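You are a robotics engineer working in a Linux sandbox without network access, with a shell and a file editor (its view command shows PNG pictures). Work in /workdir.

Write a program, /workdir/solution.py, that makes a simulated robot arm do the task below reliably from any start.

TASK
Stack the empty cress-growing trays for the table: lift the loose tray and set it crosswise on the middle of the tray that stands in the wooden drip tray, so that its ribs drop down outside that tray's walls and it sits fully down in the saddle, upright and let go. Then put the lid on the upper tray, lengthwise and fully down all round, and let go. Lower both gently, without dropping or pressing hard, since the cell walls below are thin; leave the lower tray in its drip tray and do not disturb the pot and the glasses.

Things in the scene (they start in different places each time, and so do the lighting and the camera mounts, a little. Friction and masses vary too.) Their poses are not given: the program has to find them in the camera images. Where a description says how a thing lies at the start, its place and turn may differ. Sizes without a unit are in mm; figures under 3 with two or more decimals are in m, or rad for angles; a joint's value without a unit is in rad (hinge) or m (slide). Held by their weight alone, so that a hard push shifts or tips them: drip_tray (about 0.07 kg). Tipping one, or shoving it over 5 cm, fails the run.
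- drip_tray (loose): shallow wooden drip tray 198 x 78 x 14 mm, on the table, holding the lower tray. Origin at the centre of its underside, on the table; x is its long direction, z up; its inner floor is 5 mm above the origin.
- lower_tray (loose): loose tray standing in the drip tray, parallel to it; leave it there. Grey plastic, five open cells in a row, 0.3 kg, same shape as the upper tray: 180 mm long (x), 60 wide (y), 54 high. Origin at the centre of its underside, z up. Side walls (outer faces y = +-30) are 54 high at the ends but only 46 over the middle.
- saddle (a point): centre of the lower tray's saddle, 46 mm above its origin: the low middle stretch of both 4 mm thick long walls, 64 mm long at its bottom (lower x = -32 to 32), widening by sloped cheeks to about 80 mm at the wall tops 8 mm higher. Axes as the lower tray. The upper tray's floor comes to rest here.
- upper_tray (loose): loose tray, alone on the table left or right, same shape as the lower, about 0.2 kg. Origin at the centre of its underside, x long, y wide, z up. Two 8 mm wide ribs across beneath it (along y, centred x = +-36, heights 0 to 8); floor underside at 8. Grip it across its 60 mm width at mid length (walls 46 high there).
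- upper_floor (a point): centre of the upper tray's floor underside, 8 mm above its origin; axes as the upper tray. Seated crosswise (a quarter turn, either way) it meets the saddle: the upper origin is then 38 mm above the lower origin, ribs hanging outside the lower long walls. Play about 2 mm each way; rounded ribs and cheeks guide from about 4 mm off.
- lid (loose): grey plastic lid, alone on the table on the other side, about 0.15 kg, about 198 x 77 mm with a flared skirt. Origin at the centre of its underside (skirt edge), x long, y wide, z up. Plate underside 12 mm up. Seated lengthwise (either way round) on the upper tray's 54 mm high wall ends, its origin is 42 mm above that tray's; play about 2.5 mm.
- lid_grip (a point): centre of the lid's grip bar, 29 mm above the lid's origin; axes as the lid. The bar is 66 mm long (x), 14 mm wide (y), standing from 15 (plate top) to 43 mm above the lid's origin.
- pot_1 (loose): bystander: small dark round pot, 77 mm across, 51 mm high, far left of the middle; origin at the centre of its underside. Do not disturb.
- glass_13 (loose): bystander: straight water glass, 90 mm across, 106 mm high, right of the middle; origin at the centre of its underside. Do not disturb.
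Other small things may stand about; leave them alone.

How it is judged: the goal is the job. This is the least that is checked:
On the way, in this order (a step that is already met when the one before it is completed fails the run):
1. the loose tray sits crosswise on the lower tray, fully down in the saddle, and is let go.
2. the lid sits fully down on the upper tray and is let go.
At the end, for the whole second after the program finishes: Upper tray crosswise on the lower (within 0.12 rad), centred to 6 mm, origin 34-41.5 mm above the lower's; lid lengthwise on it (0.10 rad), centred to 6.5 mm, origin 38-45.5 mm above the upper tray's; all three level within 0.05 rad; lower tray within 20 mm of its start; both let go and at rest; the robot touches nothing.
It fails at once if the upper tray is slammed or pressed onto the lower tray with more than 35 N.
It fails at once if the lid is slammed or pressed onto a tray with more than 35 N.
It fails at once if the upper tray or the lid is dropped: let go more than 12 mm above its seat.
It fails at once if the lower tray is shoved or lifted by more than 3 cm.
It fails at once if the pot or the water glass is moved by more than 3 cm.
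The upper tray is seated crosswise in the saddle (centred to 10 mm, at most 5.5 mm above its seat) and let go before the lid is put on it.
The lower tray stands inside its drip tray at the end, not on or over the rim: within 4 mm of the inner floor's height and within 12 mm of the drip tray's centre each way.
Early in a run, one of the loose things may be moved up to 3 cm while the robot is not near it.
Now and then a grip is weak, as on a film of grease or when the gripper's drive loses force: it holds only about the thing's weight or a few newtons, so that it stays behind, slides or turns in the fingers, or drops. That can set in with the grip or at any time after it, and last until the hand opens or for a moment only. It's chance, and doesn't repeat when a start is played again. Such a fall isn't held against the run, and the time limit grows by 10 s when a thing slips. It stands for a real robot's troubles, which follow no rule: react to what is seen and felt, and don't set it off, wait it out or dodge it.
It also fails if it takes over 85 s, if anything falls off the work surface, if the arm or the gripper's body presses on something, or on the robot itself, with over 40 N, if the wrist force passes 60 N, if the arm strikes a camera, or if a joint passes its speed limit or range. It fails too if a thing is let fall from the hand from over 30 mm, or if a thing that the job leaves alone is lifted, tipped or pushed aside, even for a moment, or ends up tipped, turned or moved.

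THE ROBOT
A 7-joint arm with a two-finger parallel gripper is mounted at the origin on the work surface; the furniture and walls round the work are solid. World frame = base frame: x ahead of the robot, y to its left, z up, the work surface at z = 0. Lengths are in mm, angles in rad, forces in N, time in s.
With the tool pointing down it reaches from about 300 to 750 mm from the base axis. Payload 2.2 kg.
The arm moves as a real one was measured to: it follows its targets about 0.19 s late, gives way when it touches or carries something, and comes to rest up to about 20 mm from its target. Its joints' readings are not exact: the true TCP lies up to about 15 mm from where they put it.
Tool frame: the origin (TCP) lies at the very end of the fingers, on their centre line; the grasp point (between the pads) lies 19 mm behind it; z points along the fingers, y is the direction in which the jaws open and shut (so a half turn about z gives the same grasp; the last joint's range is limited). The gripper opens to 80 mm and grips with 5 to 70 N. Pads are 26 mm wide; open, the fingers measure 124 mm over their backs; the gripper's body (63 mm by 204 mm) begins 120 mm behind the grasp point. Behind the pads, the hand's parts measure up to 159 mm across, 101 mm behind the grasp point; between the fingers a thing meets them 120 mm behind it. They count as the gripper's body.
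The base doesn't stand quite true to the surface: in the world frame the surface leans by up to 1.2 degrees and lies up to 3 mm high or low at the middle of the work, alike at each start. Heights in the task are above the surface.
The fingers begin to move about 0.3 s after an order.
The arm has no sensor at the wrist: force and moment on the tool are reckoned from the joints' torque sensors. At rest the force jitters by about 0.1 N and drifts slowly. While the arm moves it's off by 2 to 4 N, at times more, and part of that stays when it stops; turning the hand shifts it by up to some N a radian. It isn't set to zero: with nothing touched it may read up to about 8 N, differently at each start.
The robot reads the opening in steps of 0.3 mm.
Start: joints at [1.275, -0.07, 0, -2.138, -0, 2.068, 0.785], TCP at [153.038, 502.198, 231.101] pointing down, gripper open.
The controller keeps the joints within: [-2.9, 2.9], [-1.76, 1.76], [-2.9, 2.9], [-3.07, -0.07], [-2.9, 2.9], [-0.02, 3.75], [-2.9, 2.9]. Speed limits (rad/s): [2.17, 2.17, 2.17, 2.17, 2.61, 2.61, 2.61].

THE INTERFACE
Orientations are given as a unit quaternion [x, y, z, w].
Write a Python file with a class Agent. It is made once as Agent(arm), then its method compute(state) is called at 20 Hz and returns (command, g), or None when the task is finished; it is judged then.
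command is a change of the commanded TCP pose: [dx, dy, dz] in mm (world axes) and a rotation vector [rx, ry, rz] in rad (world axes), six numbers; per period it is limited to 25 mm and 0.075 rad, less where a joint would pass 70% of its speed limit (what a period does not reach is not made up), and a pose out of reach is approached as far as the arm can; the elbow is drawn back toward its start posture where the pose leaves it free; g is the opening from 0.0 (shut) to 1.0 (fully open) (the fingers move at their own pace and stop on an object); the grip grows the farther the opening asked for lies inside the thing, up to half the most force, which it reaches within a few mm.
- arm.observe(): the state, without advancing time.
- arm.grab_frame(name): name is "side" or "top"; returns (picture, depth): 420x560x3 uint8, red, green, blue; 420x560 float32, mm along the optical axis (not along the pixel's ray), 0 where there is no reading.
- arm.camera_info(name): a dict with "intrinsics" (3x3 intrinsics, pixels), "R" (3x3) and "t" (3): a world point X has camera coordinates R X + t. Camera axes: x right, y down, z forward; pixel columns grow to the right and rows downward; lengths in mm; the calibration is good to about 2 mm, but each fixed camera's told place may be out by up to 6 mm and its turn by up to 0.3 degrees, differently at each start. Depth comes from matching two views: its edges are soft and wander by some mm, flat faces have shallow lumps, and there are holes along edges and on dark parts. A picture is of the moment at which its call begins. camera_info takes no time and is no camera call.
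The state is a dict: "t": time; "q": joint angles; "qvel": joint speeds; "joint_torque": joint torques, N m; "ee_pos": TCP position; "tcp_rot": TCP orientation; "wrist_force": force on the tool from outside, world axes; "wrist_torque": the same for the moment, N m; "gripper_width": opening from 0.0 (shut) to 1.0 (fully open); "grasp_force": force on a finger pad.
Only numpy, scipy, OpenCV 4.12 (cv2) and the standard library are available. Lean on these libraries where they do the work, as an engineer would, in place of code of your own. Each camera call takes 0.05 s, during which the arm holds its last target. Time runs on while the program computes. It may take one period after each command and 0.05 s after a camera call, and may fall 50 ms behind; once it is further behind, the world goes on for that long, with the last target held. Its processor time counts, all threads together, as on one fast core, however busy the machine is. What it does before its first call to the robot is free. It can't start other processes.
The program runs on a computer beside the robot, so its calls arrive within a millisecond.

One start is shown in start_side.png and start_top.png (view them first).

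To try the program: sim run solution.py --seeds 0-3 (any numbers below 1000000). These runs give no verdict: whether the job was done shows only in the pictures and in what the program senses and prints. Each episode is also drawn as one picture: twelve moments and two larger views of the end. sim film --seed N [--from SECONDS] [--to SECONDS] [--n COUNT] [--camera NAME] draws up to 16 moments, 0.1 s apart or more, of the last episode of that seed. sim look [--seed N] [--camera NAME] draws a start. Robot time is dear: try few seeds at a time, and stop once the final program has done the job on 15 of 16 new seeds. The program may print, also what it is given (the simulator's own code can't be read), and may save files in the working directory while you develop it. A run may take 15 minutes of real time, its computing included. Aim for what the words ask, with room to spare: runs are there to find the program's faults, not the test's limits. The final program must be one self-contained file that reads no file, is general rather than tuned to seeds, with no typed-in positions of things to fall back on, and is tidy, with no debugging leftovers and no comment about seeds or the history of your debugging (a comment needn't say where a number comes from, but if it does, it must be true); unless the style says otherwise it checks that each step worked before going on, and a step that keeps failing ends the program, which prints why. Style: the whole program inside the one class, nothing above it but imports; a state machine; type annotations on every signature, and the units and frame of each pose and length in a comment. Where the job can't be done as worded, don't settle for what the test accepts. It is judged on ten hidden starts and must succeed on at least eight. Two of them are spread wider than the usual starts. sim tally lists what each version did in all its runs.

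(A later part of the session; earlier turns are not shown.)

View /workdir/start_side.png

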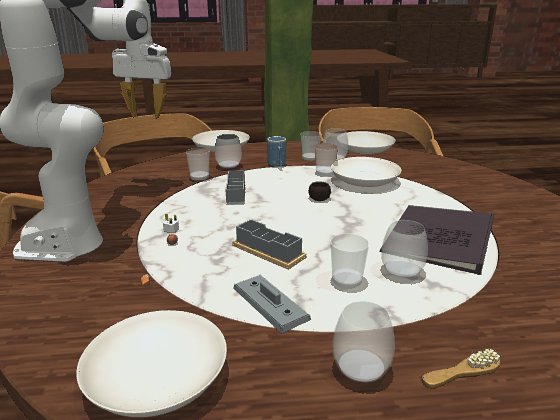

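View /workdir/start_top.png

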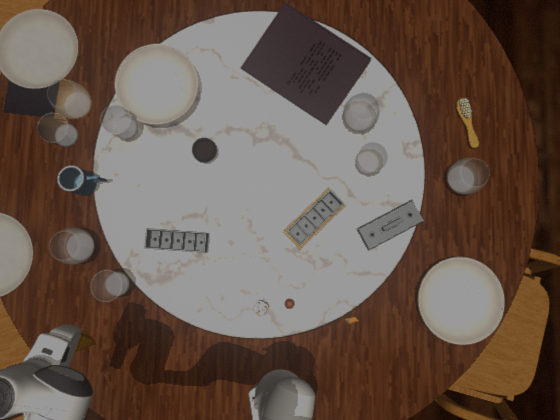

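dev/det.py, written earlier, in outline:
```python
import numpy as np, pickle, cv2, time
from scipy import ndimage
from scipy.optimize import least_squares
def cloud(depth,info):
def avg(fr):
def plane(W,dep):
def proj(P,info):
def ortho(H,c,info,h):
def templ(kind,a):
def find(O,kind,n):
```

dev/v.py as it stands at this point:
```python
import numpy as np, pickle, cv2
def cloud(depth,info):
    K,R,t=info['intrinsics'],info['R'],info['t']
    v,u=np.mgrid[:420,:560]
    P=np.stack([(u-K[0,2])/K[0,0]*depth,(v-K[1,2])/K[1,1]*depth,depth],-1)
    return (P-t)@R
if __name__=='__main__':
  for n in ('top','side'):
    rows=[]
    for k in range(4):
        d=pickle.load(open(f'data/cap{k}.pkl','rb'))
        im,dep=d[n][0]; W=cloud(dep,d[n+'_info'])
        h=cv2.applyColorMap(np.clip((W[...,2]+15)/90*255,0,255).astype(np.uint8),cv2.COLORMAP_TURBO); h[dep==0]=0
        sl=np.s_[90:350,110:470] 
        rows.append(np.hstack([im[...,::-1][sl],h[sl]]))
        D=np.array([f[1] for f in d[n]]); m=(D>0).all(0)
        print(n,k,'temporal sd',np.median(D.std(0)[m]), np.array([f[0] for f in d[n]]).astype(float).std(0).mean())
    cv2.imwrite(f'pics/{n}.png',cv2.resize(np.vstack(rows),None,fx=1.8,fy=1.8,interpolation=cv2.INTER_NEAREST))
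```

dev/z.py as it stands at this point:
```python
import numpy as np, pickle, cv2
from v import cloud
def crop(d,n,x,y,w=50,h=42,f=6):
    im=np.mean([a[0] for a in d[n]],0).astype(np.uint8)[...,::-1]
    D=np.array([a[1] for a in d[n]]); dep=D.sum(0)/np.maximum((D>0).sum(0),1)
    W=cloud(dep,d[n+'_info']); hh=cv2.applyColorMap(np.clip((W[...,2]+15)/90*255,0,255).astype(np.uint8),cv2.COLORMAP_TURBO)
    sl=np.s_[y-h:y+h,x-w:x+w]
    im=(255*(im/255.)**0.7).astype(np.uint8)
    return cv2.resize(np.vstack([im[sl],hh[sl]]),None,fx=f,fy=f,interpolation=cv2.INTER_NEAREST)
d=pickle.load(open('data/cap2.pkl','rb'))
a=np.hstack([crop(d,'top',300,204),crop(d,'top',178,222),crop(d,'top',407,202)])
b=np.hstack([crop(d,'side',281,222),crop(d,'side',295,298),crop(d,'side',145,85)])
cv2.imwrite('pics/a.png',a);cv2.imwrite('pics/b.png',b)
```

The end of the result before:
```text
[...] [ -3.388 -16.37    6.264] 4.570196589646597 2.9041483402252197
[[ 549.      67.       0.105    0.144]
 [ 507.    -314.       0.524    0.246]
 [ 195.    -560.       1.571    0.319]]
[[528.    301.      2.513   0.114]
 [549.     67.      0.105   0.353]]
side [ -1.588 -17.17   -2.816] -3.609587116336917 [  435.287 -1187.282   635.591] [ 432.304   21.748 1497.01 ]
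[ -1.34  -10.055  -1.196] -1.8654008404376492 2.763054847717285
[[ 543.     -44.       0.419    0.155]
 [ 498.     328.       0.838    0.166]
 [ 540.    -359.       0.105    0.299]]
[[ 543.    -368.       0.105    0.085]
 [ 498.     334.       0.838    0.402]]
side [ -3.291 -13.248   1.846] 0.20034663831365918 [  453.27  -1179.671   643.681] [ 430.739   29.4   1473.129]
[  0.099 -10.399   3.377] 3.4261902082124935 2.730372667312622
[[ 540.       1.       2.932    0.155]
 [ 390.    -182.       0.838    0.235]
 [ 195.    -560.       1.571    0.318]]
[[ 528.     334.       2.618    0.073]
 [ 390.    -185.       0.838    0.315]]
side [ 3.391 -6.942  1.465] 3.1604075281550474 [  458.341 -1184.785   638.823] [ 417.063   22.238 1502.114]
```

```bash
cd /workdir; cat > dev/exp1.py <<'E'
import numpy as np, pickle
from scipy.spatial.transform import Rotation as Ro
def down(y): return Ro.from_euler('z',y)*Ro.from_euler('x',np.pi)
class Agent:
    def __init__(self, arm):
        self.arm=arm; self.gen=None; self.log=[]; self.shots={}; self.g=1.
    def compute(self, s):
        self.s=s
        if self.gen is None:
            self.p=np.array([153.038, 502.198, 231.101]); self.r=down(1.275); self.gen=self.main(); self.tag=''
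        self.log.append(dict(s,cp=self.p.copy(),cr=self.r.as_quat(),g=self.g,tag=self.tag))
        try: c=next(self.gen)
        except StopIteration:
            pickle.dump((self.log,self.shots,{n:self.arm.camera_info(n) for n in('top','side')}),open('/workdir/data/exp1.pkl','wb')); return None
        self.p=self.p+c[:3]; self.r=Ro.from_rotvec(c[3:])*self.r
        return c,self.g
    def shot(self,name,n=2):
        self.shots[name]=dict(s=self.arm.observe(),**{c:[self.arm.grab_frame(c) for i in range(n)] for c in('top','side')})
    def wait(self,T):
        for i in range(int(T*20)): yield np.zeros(6)
    def mv(self,p,yaw,v=250):
        d=np.array(p)-self.p; w=(down(yaw)*self.r.inv()).as_rotvec()
        n=int(max(np.linalg.norm(d)/v,np.linalg.norm(w)/0.8,0.2)*20*1.3)
        s=(1-np.cos(np.linspace(0,np.pi,n+1)))/2
        for k in np.diff(s): yield np.r_[d*k,w*k]
    def go(self,p,yaw,v=250,tag=''):
        self.tag=tag
        yield from self.mv(p,yaw,v); yield from self.wait(0.8)
        print(tag,self.s['t'],'err',(self.s['ee_pos']-p).round(1),(Ro.from_quat(self.s['tcp_rot'])*down(yaw).inv()).as_rotvec().round(3),self.s['wrist_force'].round(1))
    def servo(self,p,yaw,T=1.5):
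        for i in range(int(T*20)):
            yield np.r_[0.1*(p-self.s['ee_pos']),0.1*(down(yaw)*Ro.from_quat(self.s['tcp_rot']).inv()).as_rotvec()]
        print('  servo err',(self.s['ee_pos']-p).round(1),(Ro.from_quat(self.s['tcp_rot'])*down(yaw).inv()).as_rotvec().round(3),self.s['wrist_force'].round(1),'off',(self.p-p).round(1))
    def main(self):
        self.shot('start')
        yield from self.go([498,328,200],.838,tag='a')
        self.shot('high')
        yield from self.go([498,328,90],.838,tag='b')
        yield from self.servo([498,328,90],.838)
        self.shot('hover')
        yield from self.go(self.p+[0,0,-68],.838,60,tag='c')
        self.shot('down')
        self.g=0.5; yield from self.wait(1.2); print(self.s)
        self.shot('grip')
        yield from self.go(self.p+[0,0,140],.838,tag='d')
        self.shot('lift')
        y=.419-np.pi/2
        yield from self.go([543,-44,160],y,tag='e')
        yield from self.go([543,-44,95],y,tag='f')
        yield from self.servo([543,-44,95],y)
        self.shot('over')
        for d in ([2,0,0],[2,0,0],[-2,0,0],[-2,0,0],[0,2,0],[0,2,0],[0,-2,0],[0,-2,0],[0,0,2],[0,0,-2]):
            a=self.s['ee_pos']; yield np.r_[d,0,0,0]; yield from self.wait(.8); print(d,(self.s['ee_pos']-a).round(2),self.s['wrist_force'].round(1))
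        self.shot('over2')
        self.tag='touch';f0=self.s['wrist_force']
        for i in range(160):
            yield np.array([0,0,-.6,0,0,0])
            if self.s['wrist_force'][2]-f0[2]>8: break
        yield from self.wait(.8)
        self.shot('touch')
        self.g=1; yield from self.wait(1)
        yield from self.go(self.p+[0,0,140],y,tag='g')
        yield from self.go([543,-368,200],.105,tag='h')
        yield from self.go([543,-368,80],.105,tag='i')
        yield from self.servo([543,-368,80],.105)
        self.shot('lidhover')
        yield from self.go(self.p+[0,0,-56],.105,60,tag='j')
        self.g=0.; yield from self.wait(1.5); print(self.s)
        self.shot('lidgrip')
        yield from self.go(self.p+[0,0,150],.105,tag='k')
        yield from self.go([543,-44,180],y,tag='l')
        yield from self.go([543,-44,135],y,tag='m')
        yield from self.servo([543,-44,135],y)
        self.shot('lidover')
        self.tag='touch2';f0=self.s['wrist_force']
        for i in range(160):
            yield np.array([0,0,-.6,0,0,0])
            if self.s['wrist_force'][2]-f0[2]>8: break
        yield from self.wait(.8)
        self.shot('lidtouch')
        self.g=1; yield from self.wait(1)
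        yield from self.go(self.p+[0,0,140],y,tag='n')
        self.shot('end')
E
sim run dev/exp1.py --seeds 2; ls pics
```

```text
seed 2: stopped at 64.35 s: the program stopped with an error, or used up its computing time (64.35 s)
  peaks (forces smoothed over 0.04 s; joint_speed as a share of its limit): {'wrist_N': 10.5, 'joint_speed': 0.54}
  printed:
    Traceback (most recent call last):
      File "/workdir/dev/exp1.py", line 12, in compute
        try: c=next(self.gen)
               ~~~~^^^^^^^^^^
    StopIteration
    
    During handling of the above exception, another exception occurred:
    
    Traceback (most recent call last):
      File "/workdir/dev/exp1.py", line 14, in compute
        pickle.dump((self.log,self.shots,{n:self.arm.camera_info(n) for n in('top','side')}),open('/workdir/data/exp1.pkl','wb')); return None
        ~~~~~~~~~~~^^^^^^^^^^^^^^^^^^^^^^^^^^^^^^^^^^^^^^^^^^^^^^^^^^^^^^^^^^^^^^^^^^^^^^^^^^^^^^^^^^^^^^^^^^^^^^^^^^^^^^^^^^^^^^
    OSError: [Errno 27] File too large
    a 3.0 err [-0.7 -4.  -4.7] [-0.012 -0.008 -0.005] [-0.5 -1.7 -3.8]
    b 4.55 err [-0.7 -4.5 -7.8] [-0.024  0.007 -0.007] [ 0.5 -1.5 -2.7]
      servo err [1.4 1.5 0.4] [ 0.002  0.001 -0.   ] [-0.2 -1.4 -2.7] off [-2.4  2.6  7.1]
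    c 8.5 err [-4.6 -3.  -2.2] [-0.006  0.017  0.004] [-0.9 -1.2 -4.4]
    {'t': 9.9, 'q': array([ 0.62026525,  0.41627462, -0.03412241, -2.0497225 ,  0.03095322,
            2.44824098,  0.50737889]), 'qvel': array([-0.00510584, -0.0001048 ,  0.00587951,  0.00012938, -0.0033638 ,
           -0.00024096,  0.00249486]), 'joint_torque': array([  0.34843154, -42.76094201,   1.73568892,  22.45091591,
            -0.75605059,   3.68493297,   0.18468337]), 'ee_pos': array([490.89560886, 327.84230972,  26.92479462]), 'tcp_rot': array([ 0.91252476,  0.40891902, -0.00902937, -0.00150734]), 'wrist_force': array([-0.98995029, -1.37133353, -4.22382702]), 'wrist_torque': array([ 0.31037232,  0.19393795, -0.13159758]), 'grasp_force': 0.0, 'gripper_width': 0.4993788819875776}
    d 11.6 err [ 2.1  3.5 -3.2] [ 0.014 -0.001  0.006] [-0.2 -2.7 -4. ]
    e 15.8 err [-8.2  1.6 -3.3] [0.006 0.019 0.01 ] [-2.6  0.2 -3.9]
    f 16.9 err [-4.5 -1.8 -8.2] [-0.008  0.025  0.01 ] [-1.6 -1.  -4.8]
      servo err [ 1.9 -0.1  0.5] [ 0.  0. -0.] [-1.7 -0.8 -5.4] off [1.  2.7 7.4]
    [2, 0, 0] [-0.19  0.84 -0.45] [-1.6 -0.6 -5.1]
    [2, 0, 0] [0.28 0.64 0.  ] [-2.  -0.7 -5.3]
    [-2, 0, 0] [ 0.    0.19 -0.03] [-1.9 -0.7 -5.6]
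    [-2, 0, 0] [-0.2   0.1   0.03] [-1.8 -0.7 -5.4]
    [0, 2, 0] [-0.02  2.23  0.01] [-1.7 -1.  -5.2]
    [0, 2, 0] [-0.02  2.21  0.01] [-2.2 -1.1 -4.3]
    [0, -2, 0] [-0.12 -1.74 -0.  ] [-1.6 -0.4 -4.2]
    [0, -2, 0] [-0.13 -1.79 -0.  ] [-1.7 -0.6 -4. ]
    [0, 0, 2] [ 0.87 -0.02  2.  ] [-1.7 -1.  -4.3]
    [0, 0, -2] [-1.26  0.12 -0.98] [-1.6 -1.6 -4.2]
    g 35.95 err [ 3.1  2.  -3.4] [ 0.012 -0.007 -0.003] [-0.3 -1.3 -4.9]
    h 38.75 err [-0.9 -0.9 -4.7] [-0.02 -0.   -0.01] [-1.3 -2.3 -4.4]
    i 40.15 err [-2.7  0.6 -7.6] [-0.003  0.022 -0.008] [-1.5 -2.6 -5.8]
      servo err [ 1.5 -1.2  0.4] [-0.001  0.     0.001] [-1.9 -1.7 -6.1] off [0.6 2.4 7.1]
    j 43.85 err [-4.7  2.7 -2.4] [0.009 0.014 0.004] [-2.  -2.4 -4.2]
    {'t': 45.35, 'q': array([-0.57390349,  0.56017348, -0.01965678, -1.79976686,  0.01492284,
            2.34303151,  0.07431586]), 'qvel': array([-1.34596902e-04,  4.19431149e-04,  4.29881182e-04,  9.16409740e-04,
            6.58097382e-04,  5.37680185e-05, -4.59334024e-04]), 'joint_torque': array([  2.02962641, -48.16482186,   3.17455728,  23.34959754,
            -0.26977819,   3.66606046,   0.09406345]), 'ee_pos': array([ 539.15971975, -362.34152929,   28.75893817]), 'tcp_rot': array([ 0.99846547,  0.05473957, -0.00662241, -0.0051406 ]), 'wrist_force': array([-2.11764569, -2.50857602, -4.20275387]), 'wrist_torque': array([ 0.42115454, -0.04749856, -0.1630453 ]), 'grasp_force': 0.0, 'gripper_width': 0.007453416149068322}
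    k 47.1 err [ 4.   0.2 -3.3] [-0.    -0.012  0.006] [-0.6 -1.  -4.4]
    l 49.9 err [ 0.7  2.8 -6. ] [0.018 0.025 0.007] [-1.9 -0.5 -5.2]
    m 50.95 err [-4.   3.1 -6.2] [0.017 0.022 0.006] [-1.8  0.1 -3.6]
      servo err [ 1.7 -0.3  0.7] [-0.     0.001 -0.   ] [-1.5  0.3 -4.4] off [ 0.4 -3.1  7.2]
    n 64.15 err [ 2.8 -0.9 -3.5] [-0.008 -0.005 -0.005] [-0.7 -2.3 -3.5]
seed 2 drawn, picture: /workdir/pics/film_5_2.png
1 run
a.png
b.png
film_5_2.png
side.png
top.png
```

View /workdir/pics/film_5_2.png

```bash
cd /workdir; ls -la data; ulimit -a | grep file
```

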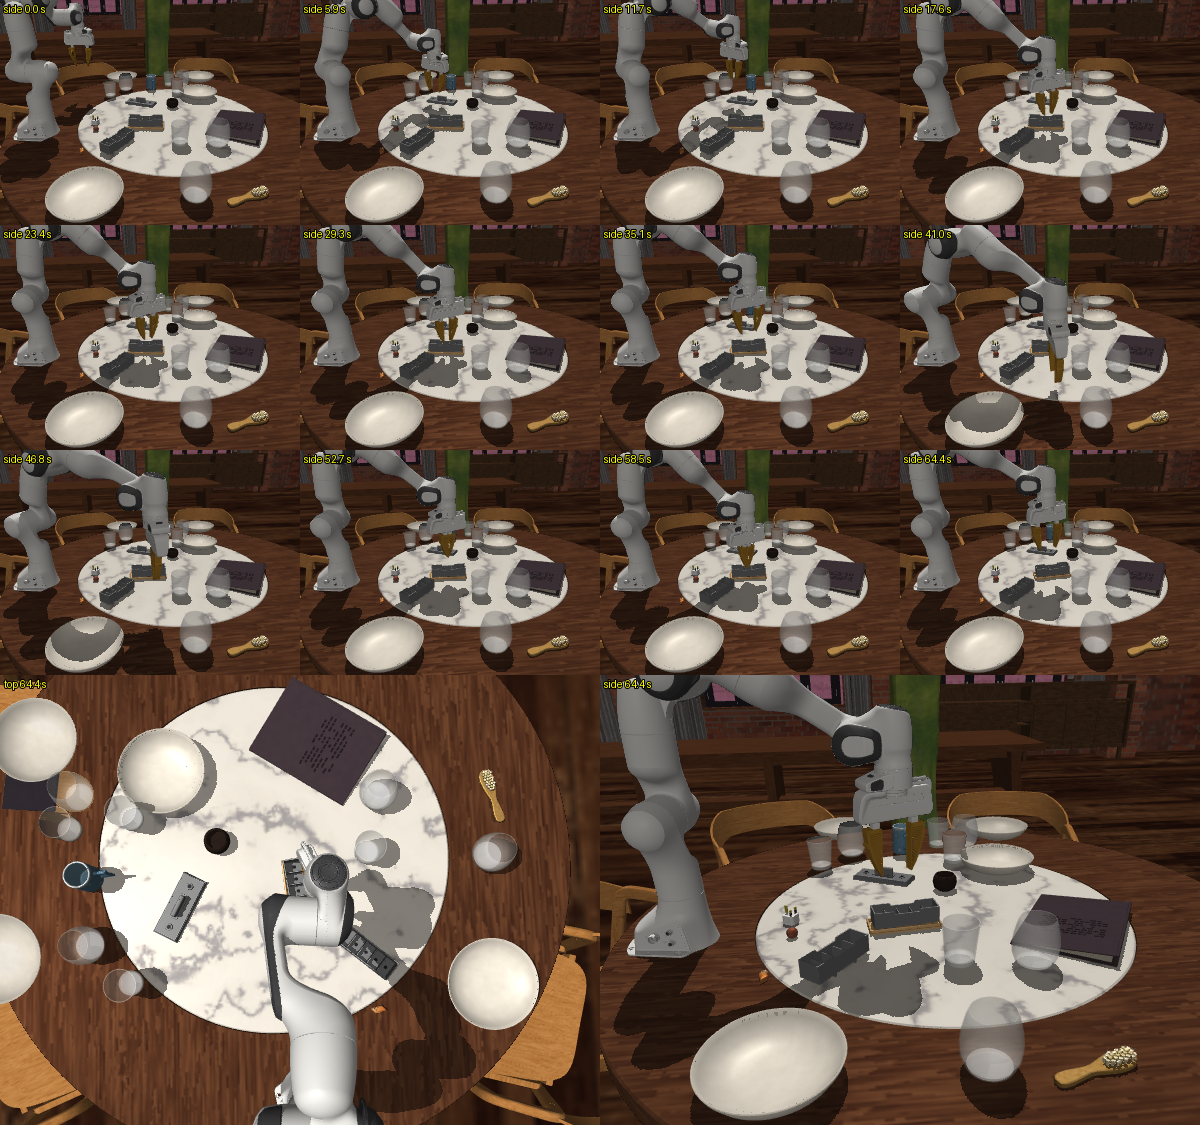

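```text
total 117016
drwxr-xr-x 2 agent agent     4096 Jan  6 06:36 .
drwxr-xr-x 5 agent agent     4096 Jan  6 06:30 ..
-rw-r--r-- 1 agent agent 13173386 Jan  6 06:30 cap0.pkl
-rw-r--r-- 1 agent agent 13173386 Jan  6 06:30 cap1.pkl
-rw-r--r-- 1 agent agent 13173386 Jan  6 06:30 cap2.pkl
-rw-r--r-- 1 agent agent 13173386 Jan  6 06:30 cap3.pkl
-rw-r--r-- 1 agent agent 67108864 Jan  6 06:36 exp1.pkl
core file size              (blocks, -c) 0
file size                   (blocks, -f) unlimited
open files                          (-n) 20000
file locks                          (-x) unlimited
```

```bash
cd /workdir; cat > dev/rec.py <<'E'
import pickle, numpy as np
u=pickle._Unpickler(open('data/exp1.pkl','rb'))
try: u.load()
except Exception as e: print(repr(e))
for v in u.memo.values():
    if isinstance(v,list) and len(v)>500: pickle.dump(v,open('data/log0.pkl','wb')); print(len(v)); break
for k in range(4): print(k,pickle.load(open(f'data/cap{k}.pkl','rb'))['top_info']['t'])
E
python3 dev/rec.py; rm data/exp1.pkl
cat > dev/plot.py <<'E'
import numpy as np, cv2
def plot(t,panels,fn,W=1700,H=170):
    out=[]
    cols=[(0,0,220),(0,150,0),(220,0,0),(0,0,0),(200,0,200),(0,160,200),(150,150,0)]
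    t=np.array(t)
    for name,Y in panels:
        Y=np.array(Y,float).reshape(len(t),-1); im=np.full((H,W,3),255,np.uint8)
        lo,hi=np.nanmin(Y),np.nanmax(Y)+1e-9
        X=60+(t-t[0])/(t[-1]-t[0])*(W-70); fy=lambda y:H-10-(y-lo)/(hi-lo)*(H-20)
        st=max(1,int((t[-1]-t[0])/30))
        for s in range(int(t[0])+1,int(t[-1])+1,st):
            x=int(60+(s-t[0])/(t[-1]-t[0])*(W-70)); cv2.line(im,(x,0),(x,H),(225,)*3); cv2.putText(im,str(s),(x,H-2),0,.35,(0,0,0))
        for y in np.linspace(lo,hi,5): cv2.putText(im,'%.2f'%y,(0,int(fy(y))+4),0,.4,(0,0,0))
        cv2.line(im,(60,int(fy(0))),(W,int(fy(0))),(180,)*3)
        for k in range(Y.shape[1]): cv2.polylines(im,[np.c_[X,fy(Y[:,k])].astype(np.int32)],False,cols[k%7],1,cv2.LINE_AA)
        cv2.putText(im,name,(70,14),0,.5,(0,0,0)); im[-1]=0; out.append(im)
    cv2.imwrite(fn,np.vstack(out))
E
cat > dev/p1.py <<'E'
import pickle,numpy as np,sys
from plot import plot
from scipy.spatial.transform import Rotation as Ro
L=pickle.load(open(sys.argv[1],'rb')); a,b=float(sys.argv[2]),float(sys.argv[3])
L=[l for l in L if a<=l['t']<=b]; g=lambda k:np.array([l[k] for l in L])
P=g('ee_pos');C=g('cp');R=Ro.from_quat(g('tcp_rot'));CR=Ro.from_quat(g('cr'))
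plot(g('t'),[(n,np.c_[P[:,i],C[:,i]]) for i,n in enumerate('xyz')]+[('rot',(R*R[0].inv()).as_rotvec()),('roterr',(R*CR.inv()).as_rotvec()),('F',g('wrist_force')),('M',g('wrist_torque')),('grip',np.c_[g('grasp_force'),80*g('gripper_width')])],'pics/a.png')
E
python3 dev/p1.py data/log0.pkl 16.5 35
```

View /workdir/pics/a.png

```text
EOFError()
1232
0 [  18.12483135  563.00459193 1432.82474244]
1 [  12.98550042  542.96468548 1460.62264937]
2 [  12.61284103  529.40735935 1440.8602828 ]
3 [  23.78199601  547.0401341  1459.78246206]
```

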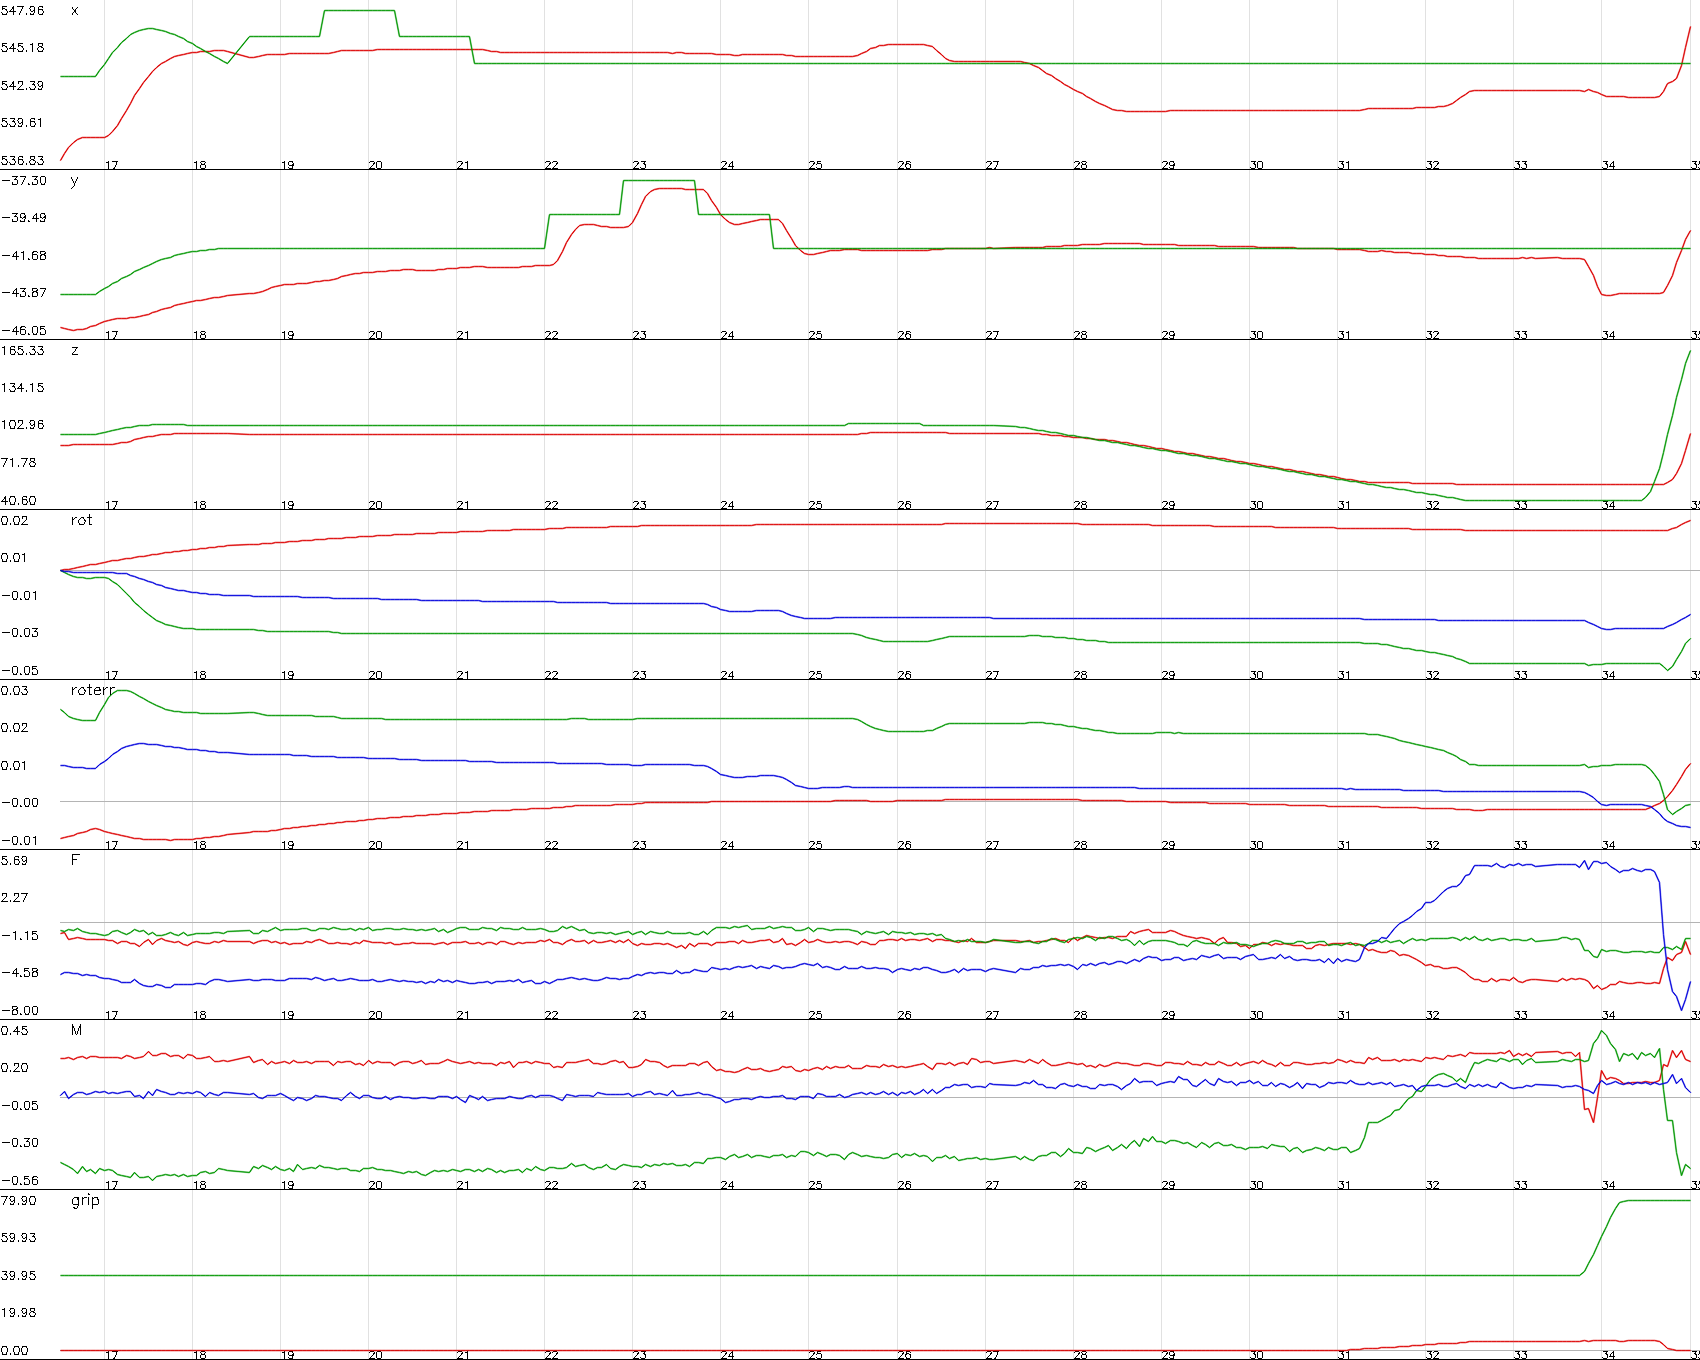

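```bash
cd /workdir; cat > dev/exp2.py <<'E'
import numpy as np, pickle, os
from scipy.spatial.transform import Rotation as Ro
def down(y): return Ro.from_euler('z',y)*Ro.from_euler('x',np.pi)
class Agent:
    def __init__(self, arm):
        self.arm=arm; self.gen=None; self.log=[]; self.g=1.; self.D='/workdir/data/e2/'; os.makedirs(self.D,exist_ok=True)
    def compute(self, s):
        self.s=s
        if self.gen is None:
            self.p=s['ee_pos'].copy(); self.r=Ro.from_quat(s['tcp_rot']); self.gen=self.main(); self.tag=''
            self.cp=self.p.copy(); self.cr=self.r; self.I=np.zeros(6); self.hist=[(self.p.copy(),self.r)]*5; self.gain=np.ones(6); self.P=np.zeros(6)
        self.log.append(dict(s,cp=self.p.copy(),cr=self.r.as_quat(),cmd=self.cp.copy(),cmdr=self.cr.as_quat(),g=self.g,tag=self.tag))
        try: next(self.gen)
        except StopIteration:
            pickle.dump((self.log),open(self.D+'log.pkl','wb')); return None
        self.hist=self.hist[1:]+[(self.p.copy(),self.r)]
        p,r=self.hist[0]
        e=np.r_[p-s['ee_pos'],(r*Ro.from_quat(s['tcp_rot']).inv()).as_rotvec()]
        e=np.clip(e,-np.r_[[6]*3,[.03]*3],np.r_[[6]*3,[.03]*3])
        self.I+=0.15*e*self.gain; self.P=np.where(self.gain>0,0.6*e,self.P); o=self.I+self.P
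        cp=self.p+o[:3]; cr=Ro.from_rotvec(o[3:])*self.r
        c=np.r_[cp-self.cp,(cr*self.cr.inv()).as_rotvec()]; self.cp,self.cr=cp,cr
        return c,self.g
    def shot(self,name,n=2):
        d=dict(s=self.arm.observe(),**{c:[self.arm.grab_frame(c) for i in range(n)] for c in('top','side')},**{c+'_info':self.arm.camera_info(c) for c in('top','side')})
        pickle.dump(d,open(self.D+name+'.pkl','wb'))
    def wait(self,T):
        for i in range(int(T*20)): yield
    def mv(self,p,yaw,v=250):
        d=np.array(p)-self.p; w=(down(yaw)*self.r.inv()).as_rotvec()
        n=int(max(np.linalg.norm(d)/v,np.linalg.norm(w)/0.8,0.2)*20*1.3)
        s=(1-np.cos(np.linspace(0,np.pi,n+1)))/2
        for k in np.diff(s):
            self.p=self.p+d*k; self.r=Ro.from_rotvec(w*k)*self.r; yield
    def go(self,p,yaw,v=250,tag='',T=1.):
        self.tag=tag
        yield from self.mv(p,yaw,v); yield from self.wait(T)
        print(tag,self.s['t'],'err',(self.s['ee_pos']-p).round(1),(Ro.from_quat(self.s['tcp_rot'])*down(yaw).inv()).as_rotvec().round(3),self.s['wrist_force'].round(1))
    def touch(self):
        self.tag='touch';f0=self.s['wrist_force']; self.gain[2]=0
        for i in range(160):
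            self.p=self.p-[0,0,.6]; yield
            if self.s['wrist_force'][2]-f0[2]>6: break
        self.gain[:]=0
        yield from self.wait(.8); print('touch',self.s['ee_pos'],self.s['wrist_force']-f0)
    def main(self):
        self.shot('00start')
        U,uy=[390,-182],.838; Lo,y=[540,1],-.21-np.pi/2; Li,ly=[528,334],-.52
        yield from self.go(U+[200],uy,tag='a')
        self.shot('01high')
        yield from self.go(U+[80],uy,tag='b')
        self.shot('02hover')
        yield from self.go(U+[24],uy,60,tag='c')
        self.shot('03down')
        self.g=0.5; yield from self.wait(1.2); print(self.s)
        self.shot('04grip')
        yield from self.go(U+[160],uy,tag='d')
        self.shot('05lift')
        y+=np.pi
        yield from self.go(Lo+[160],y,tag='e')
        self.shot('06high')
        yield from self.go(Lo+[100],y,tag='f')
        self.shot('07over')
        for d in ([2,0,0],[-2,0,0],[0,2,0],[0,-2,0]):
            yield from self.go(self.p+d,y,tag='step')
        yield from self.touch()
        self.shot('08touch')
        self.g=1; yield from self.wait(1)
        self.shot('09open'); self.gain[:]=1
        yield from self.go(Lo+[200],y,tag='g')
        yield from self.go(Li+[200],ly,tag='h')
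        self.shot('10lidhigh')
        yield from self.go(Li+[70],ly,tag='i')
        self.shot('11lidhover')
        yield from self.go(Li+[24],ly,60,tag='j')
        self.g=0.; yield from self.wait(1.5); print(self.s)
        self.shot('12lidgrip')
        yield from self.go(Li+[180],ly,tag='k')
        yield from self.go(Lo+[180],y,tag='l')
        yield from self.go(Lo+[140],y,tag='m')
        self.shot('13lidover')
        yield from self.touch()
        self.shot('14lidtouch')
        self.g=1; yield from self.wait(1); self.gain[:]=1
        yield from self.go(Lo+[220],y,tag='n')
        yield from self.go([400,300,220],y,tag='n')
        self.shot('15end')
E
sim run dev/exp2.py --seeds 2;  python3 dev/p1.py data/e2/log.pkl 6 27
```

View /workdir/pics/a.png

```text
seed 2: ran (57.25 s, 0.05 s of it while the program computed)
  peaks (forces smoothed over 0.04 s; joint_speed as a share of its limit): {'wrist_N': 5.33, 'joint_speed': 0.5}
  printed:
    a 4.95 err [ 0.6  0.1 -0.3] [-0.001  0.003  0.   ] [ 1.2 -1.3 -2.4]
    b 6.75 err [ 2.7 -1.  -1.6] [-0.002 -0.004  0.001] [ 0.2 -1.7 -4.7]
    c 9.15 err [ 0.4  0.2 -1. ] [ 0.002 -0.001 -0.   ] [-0.2 -1.9 -4.4]
    {'t': 10.55, 'q': array([-0.34271685,  0.0554905 , -0.0919195 , -2.63069513,  0.0197164 ,
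            2.68663651, -0.50560811]), 'qvel': array([-2.53590625e-02,  2.67632649e-04,  2.59595527e-02,  1.69315667e-05,
           -1.58529316e-02,  9.27934813e-04,  2.56610280e-04]), 'joint_torque': array([  0.5056557 , -29.71842026,   2.14489421,  18.67760189,
            -0.91734633,   3.36486155,  -0.03053928]), 'ee_pos': array([ 390.86955871, -181.86632373,   23.20391187]), 'tcp_rot': array([ 9.13412032e-01,  4.07032091e-01,  1.59650748e-03, -8.86998118e-04]), 'wrist_force': array([-0.58275723, -2.102663  , -4.95935598]), 'wrist_torque': array([ 0.2626688 ,  0.30409431, -0.15165564]), 'grasp_force': 34.70336303114891, 'gripper_width': 0.7267080745341614}
    d 12.45 err [-1.  -0.1  1.6] [-0.     0.004 -0.   ] [ 0.6 -2.  -7. ]
    e 14.85 err [2.1 1.4 0.2] [0.003 0.004 0.01 ] [ 0.8 -0.6 -8. ]
    f 16.35 err [ 4.  -0.2  0.8] [-0.001 -0.009  0.001] [-0.5 -0.2 -5.9]
    step 17.8 err [-0.3 -1.   0.2] [-0.005 -0.001  0.001] [-0.3 -0.6 -6.6]
    step 19.05 err [ 1.3 -0.1  0.1] [-0.002  0.    -0.004] [-0.4 -0.2 -6.5]
    step 20.3 err [-0.4  0.4  0. ] [-0.     0.002 -0.001] [-0.5 -0.3 -7.1]
    step 21.55 err [-0.4 -0.3  0.1] [-0.     0.002 -0.   ] [-0.3 -0.1 -7.4]
    touch [539.51222613   1.10573218  63.93665016] [-1.3000834  -2.52534487  5.18501602]
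    g 29.4 err [-0.5  0.2  2. ] [-0.001  0.005 -0.001] [-0.1 -1.5 -4. ]
    h 33.45 err [ 2.   0.  -0.9] [-0.006 -0.002 -0.006] [-2.8 -1.9 -4.4]
    i 35.3 err [ 2.2  0.4 -1.3] [ 0.001 -0.007  0.   ] [-1.6 -1.6 -5.1]
    j 37.45 err [ 1.3  0.8 -1.4] [ 0.001 -0.001  0.   ] [-2.1 -1.4 -4.1]
    {'t': 38.95, 'q': array([ 0.53415342,  0.49555939,  0.03110303, -1.93054723, -0.02313654,
            2.42839588,  1.88396995]), 'qvel': array([ 0.00313629, -0.00073674, -0.00202246, -0.00246996,  0.00221751,
            0.00147585, -0.00231614]), 'joint_torque': array([  1.56919738, -46.7614724 ,   0.77534052,  21.41961363,
             1.32360246,   2.34606079,  -0.41453962]), 'ee_pos': array([528.98296721, 334.39613783,  24.08041468]), 'tcp_rot': array([ 9.66389972e-01, -2.57077169e-01,  1.02096512e-03, -8.41981302e-04]), 'wrist_force': array([-1.04760352, -1.16559197, -3.95698594]), 'wrist_torque': array([ 0.45483781, -0.32662461, -0.02445513]), 'grasp_force': 35.00083118677139, 'gripper_width': 0.1416149068322981}
    k 40.95 err [-0.8 -0.5  2.4] [-0.003  0.005  0.   ] [-2.3 -1.1 -7. ]
    l 45.0 err [-0.7  0.3  0.4] [ 0.005 -0.001  0.006] [-0.1 -1.4 -6. ]
    m 46.25 err [ 3.9 -0.1 -0.1] [ 0.    -0.011  0.   ] [ 0.5 -1.5 -6.3]
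    touch [540.0545114    1.27078574 118.46750425] [-1.55736348 -0.15334907  6.58450078]
    n 53.0 err [-0.6 -0.2  1.8] [-0.     0.005 -0.   ] [-0.1 -1.4 -4.2]
    n 55.7 err [ 1.2  3.6 -1.1] [ 0.009 -0.    -0.006] [-1.1 -1.1 -4. ]
seed 2 drawn, picture: /workdir/pics/film_6_2.png
1 run
```

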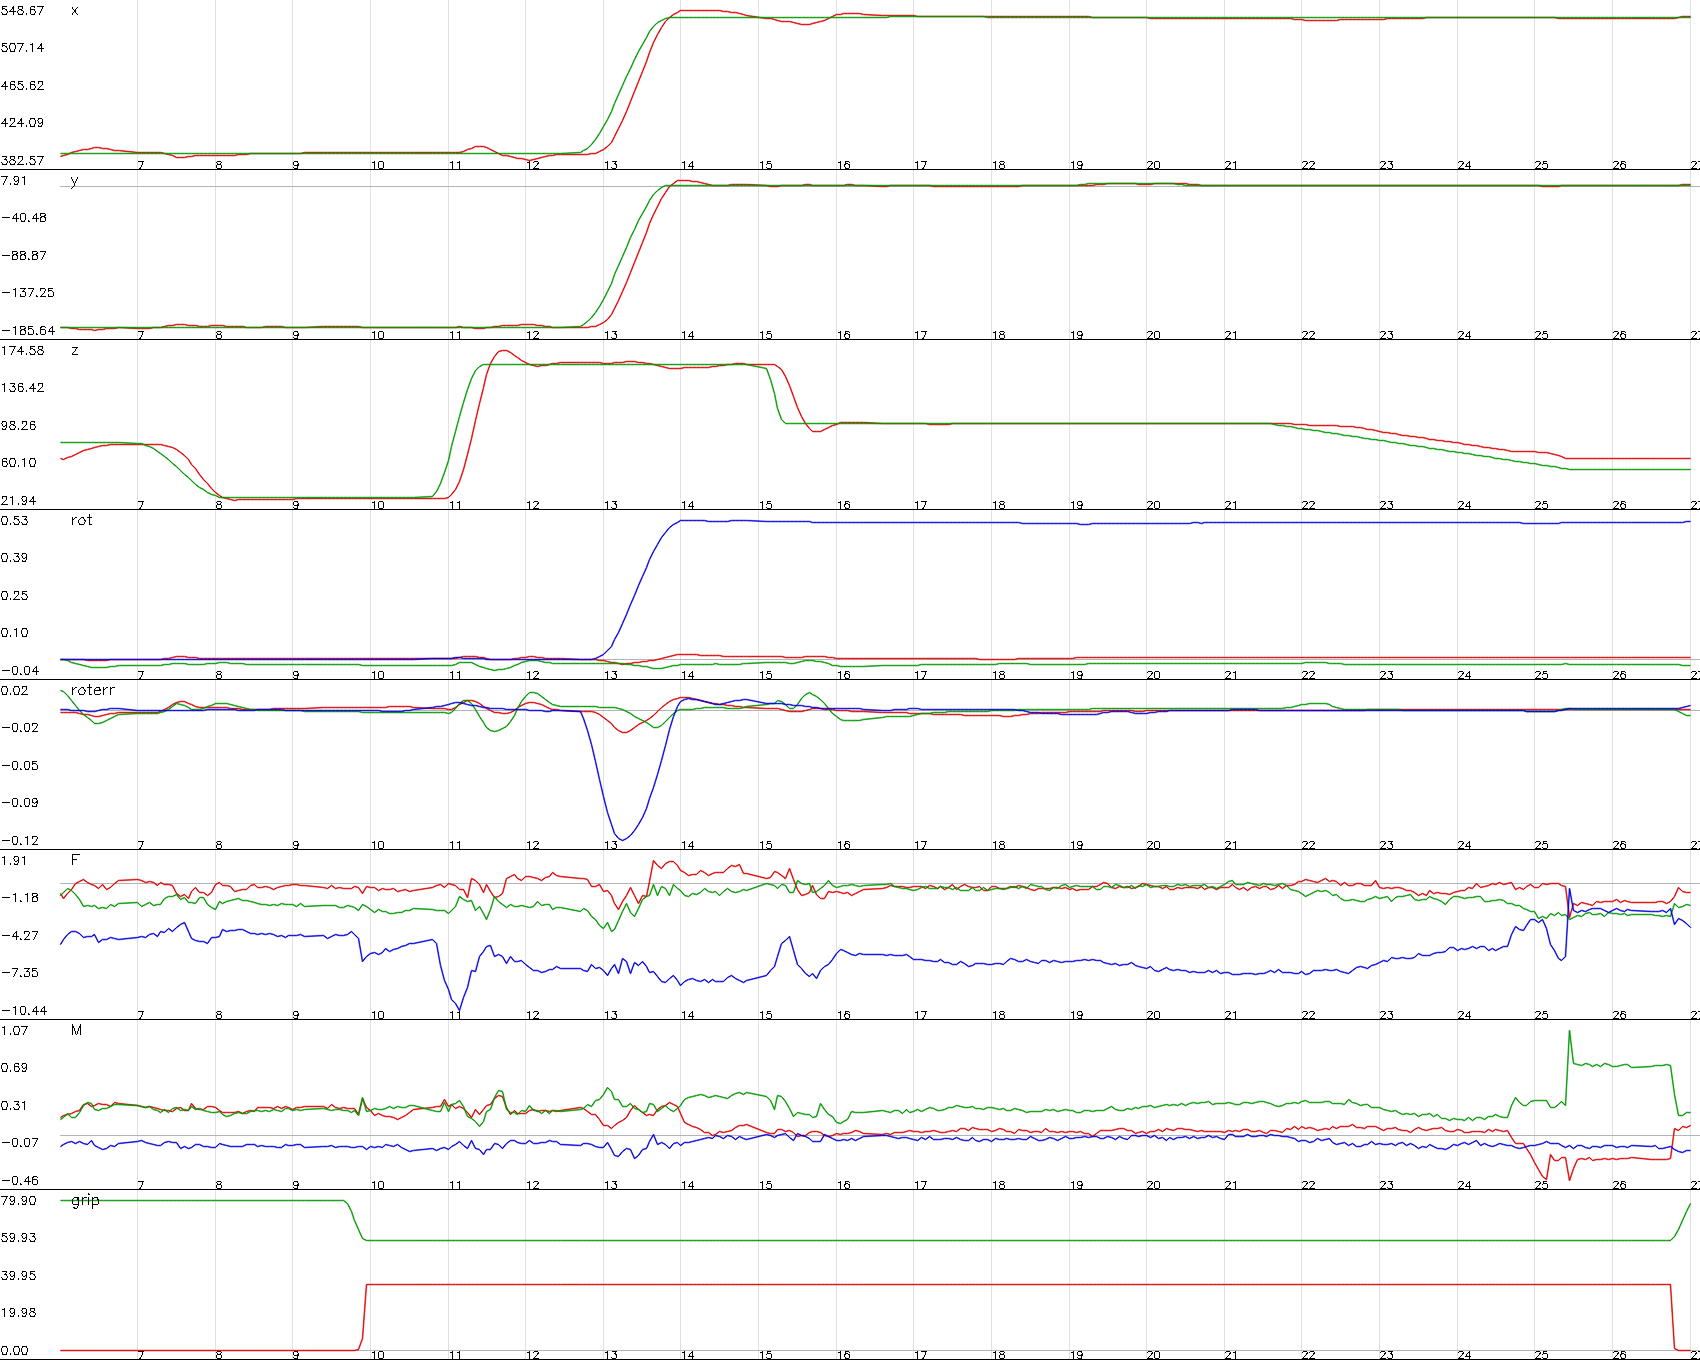

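```bash
cd /workdir; cat > dev/z2.py <<'E'
import numpy as np, pickle, cv2, sys
from det import *
def crop(d,n,P,w=56,f=4):
    im,dep=avg(d[n]); im=im[...,::-1]
    x,y=proj(P,d[n+'_info']).astype(int)
    im=(255*(im/255.)**0.7).astype(np.uint8)
    return cv2.resize(im[y-w:y+w,x-w:x+w],None,fx=f,fy=f,interpolation=cv2.INTER_NEAREST)
def sheet(names,fn):
    cols=[]
    for n in names:
        d=pickle.load(open('data/e2/'+n+'.pkl','rb')); P=d['s']['ee_pos'] if n!='15end' else np.array([540,0,80.])
        cols.append(np.vstack([crop(d,'top',P),crop(d,'side',P)]))
    return np.hstack(cols)
cv2.imwrite('pics/a.png',np.vstack([sheet(['02hover','04grip','07over','08touch'],0),sheet(['11lidhover','12lidgrip','13lidover','15end'],0)]))
E
python3 dev/z2.py
```

View /workdir/pics/a.png

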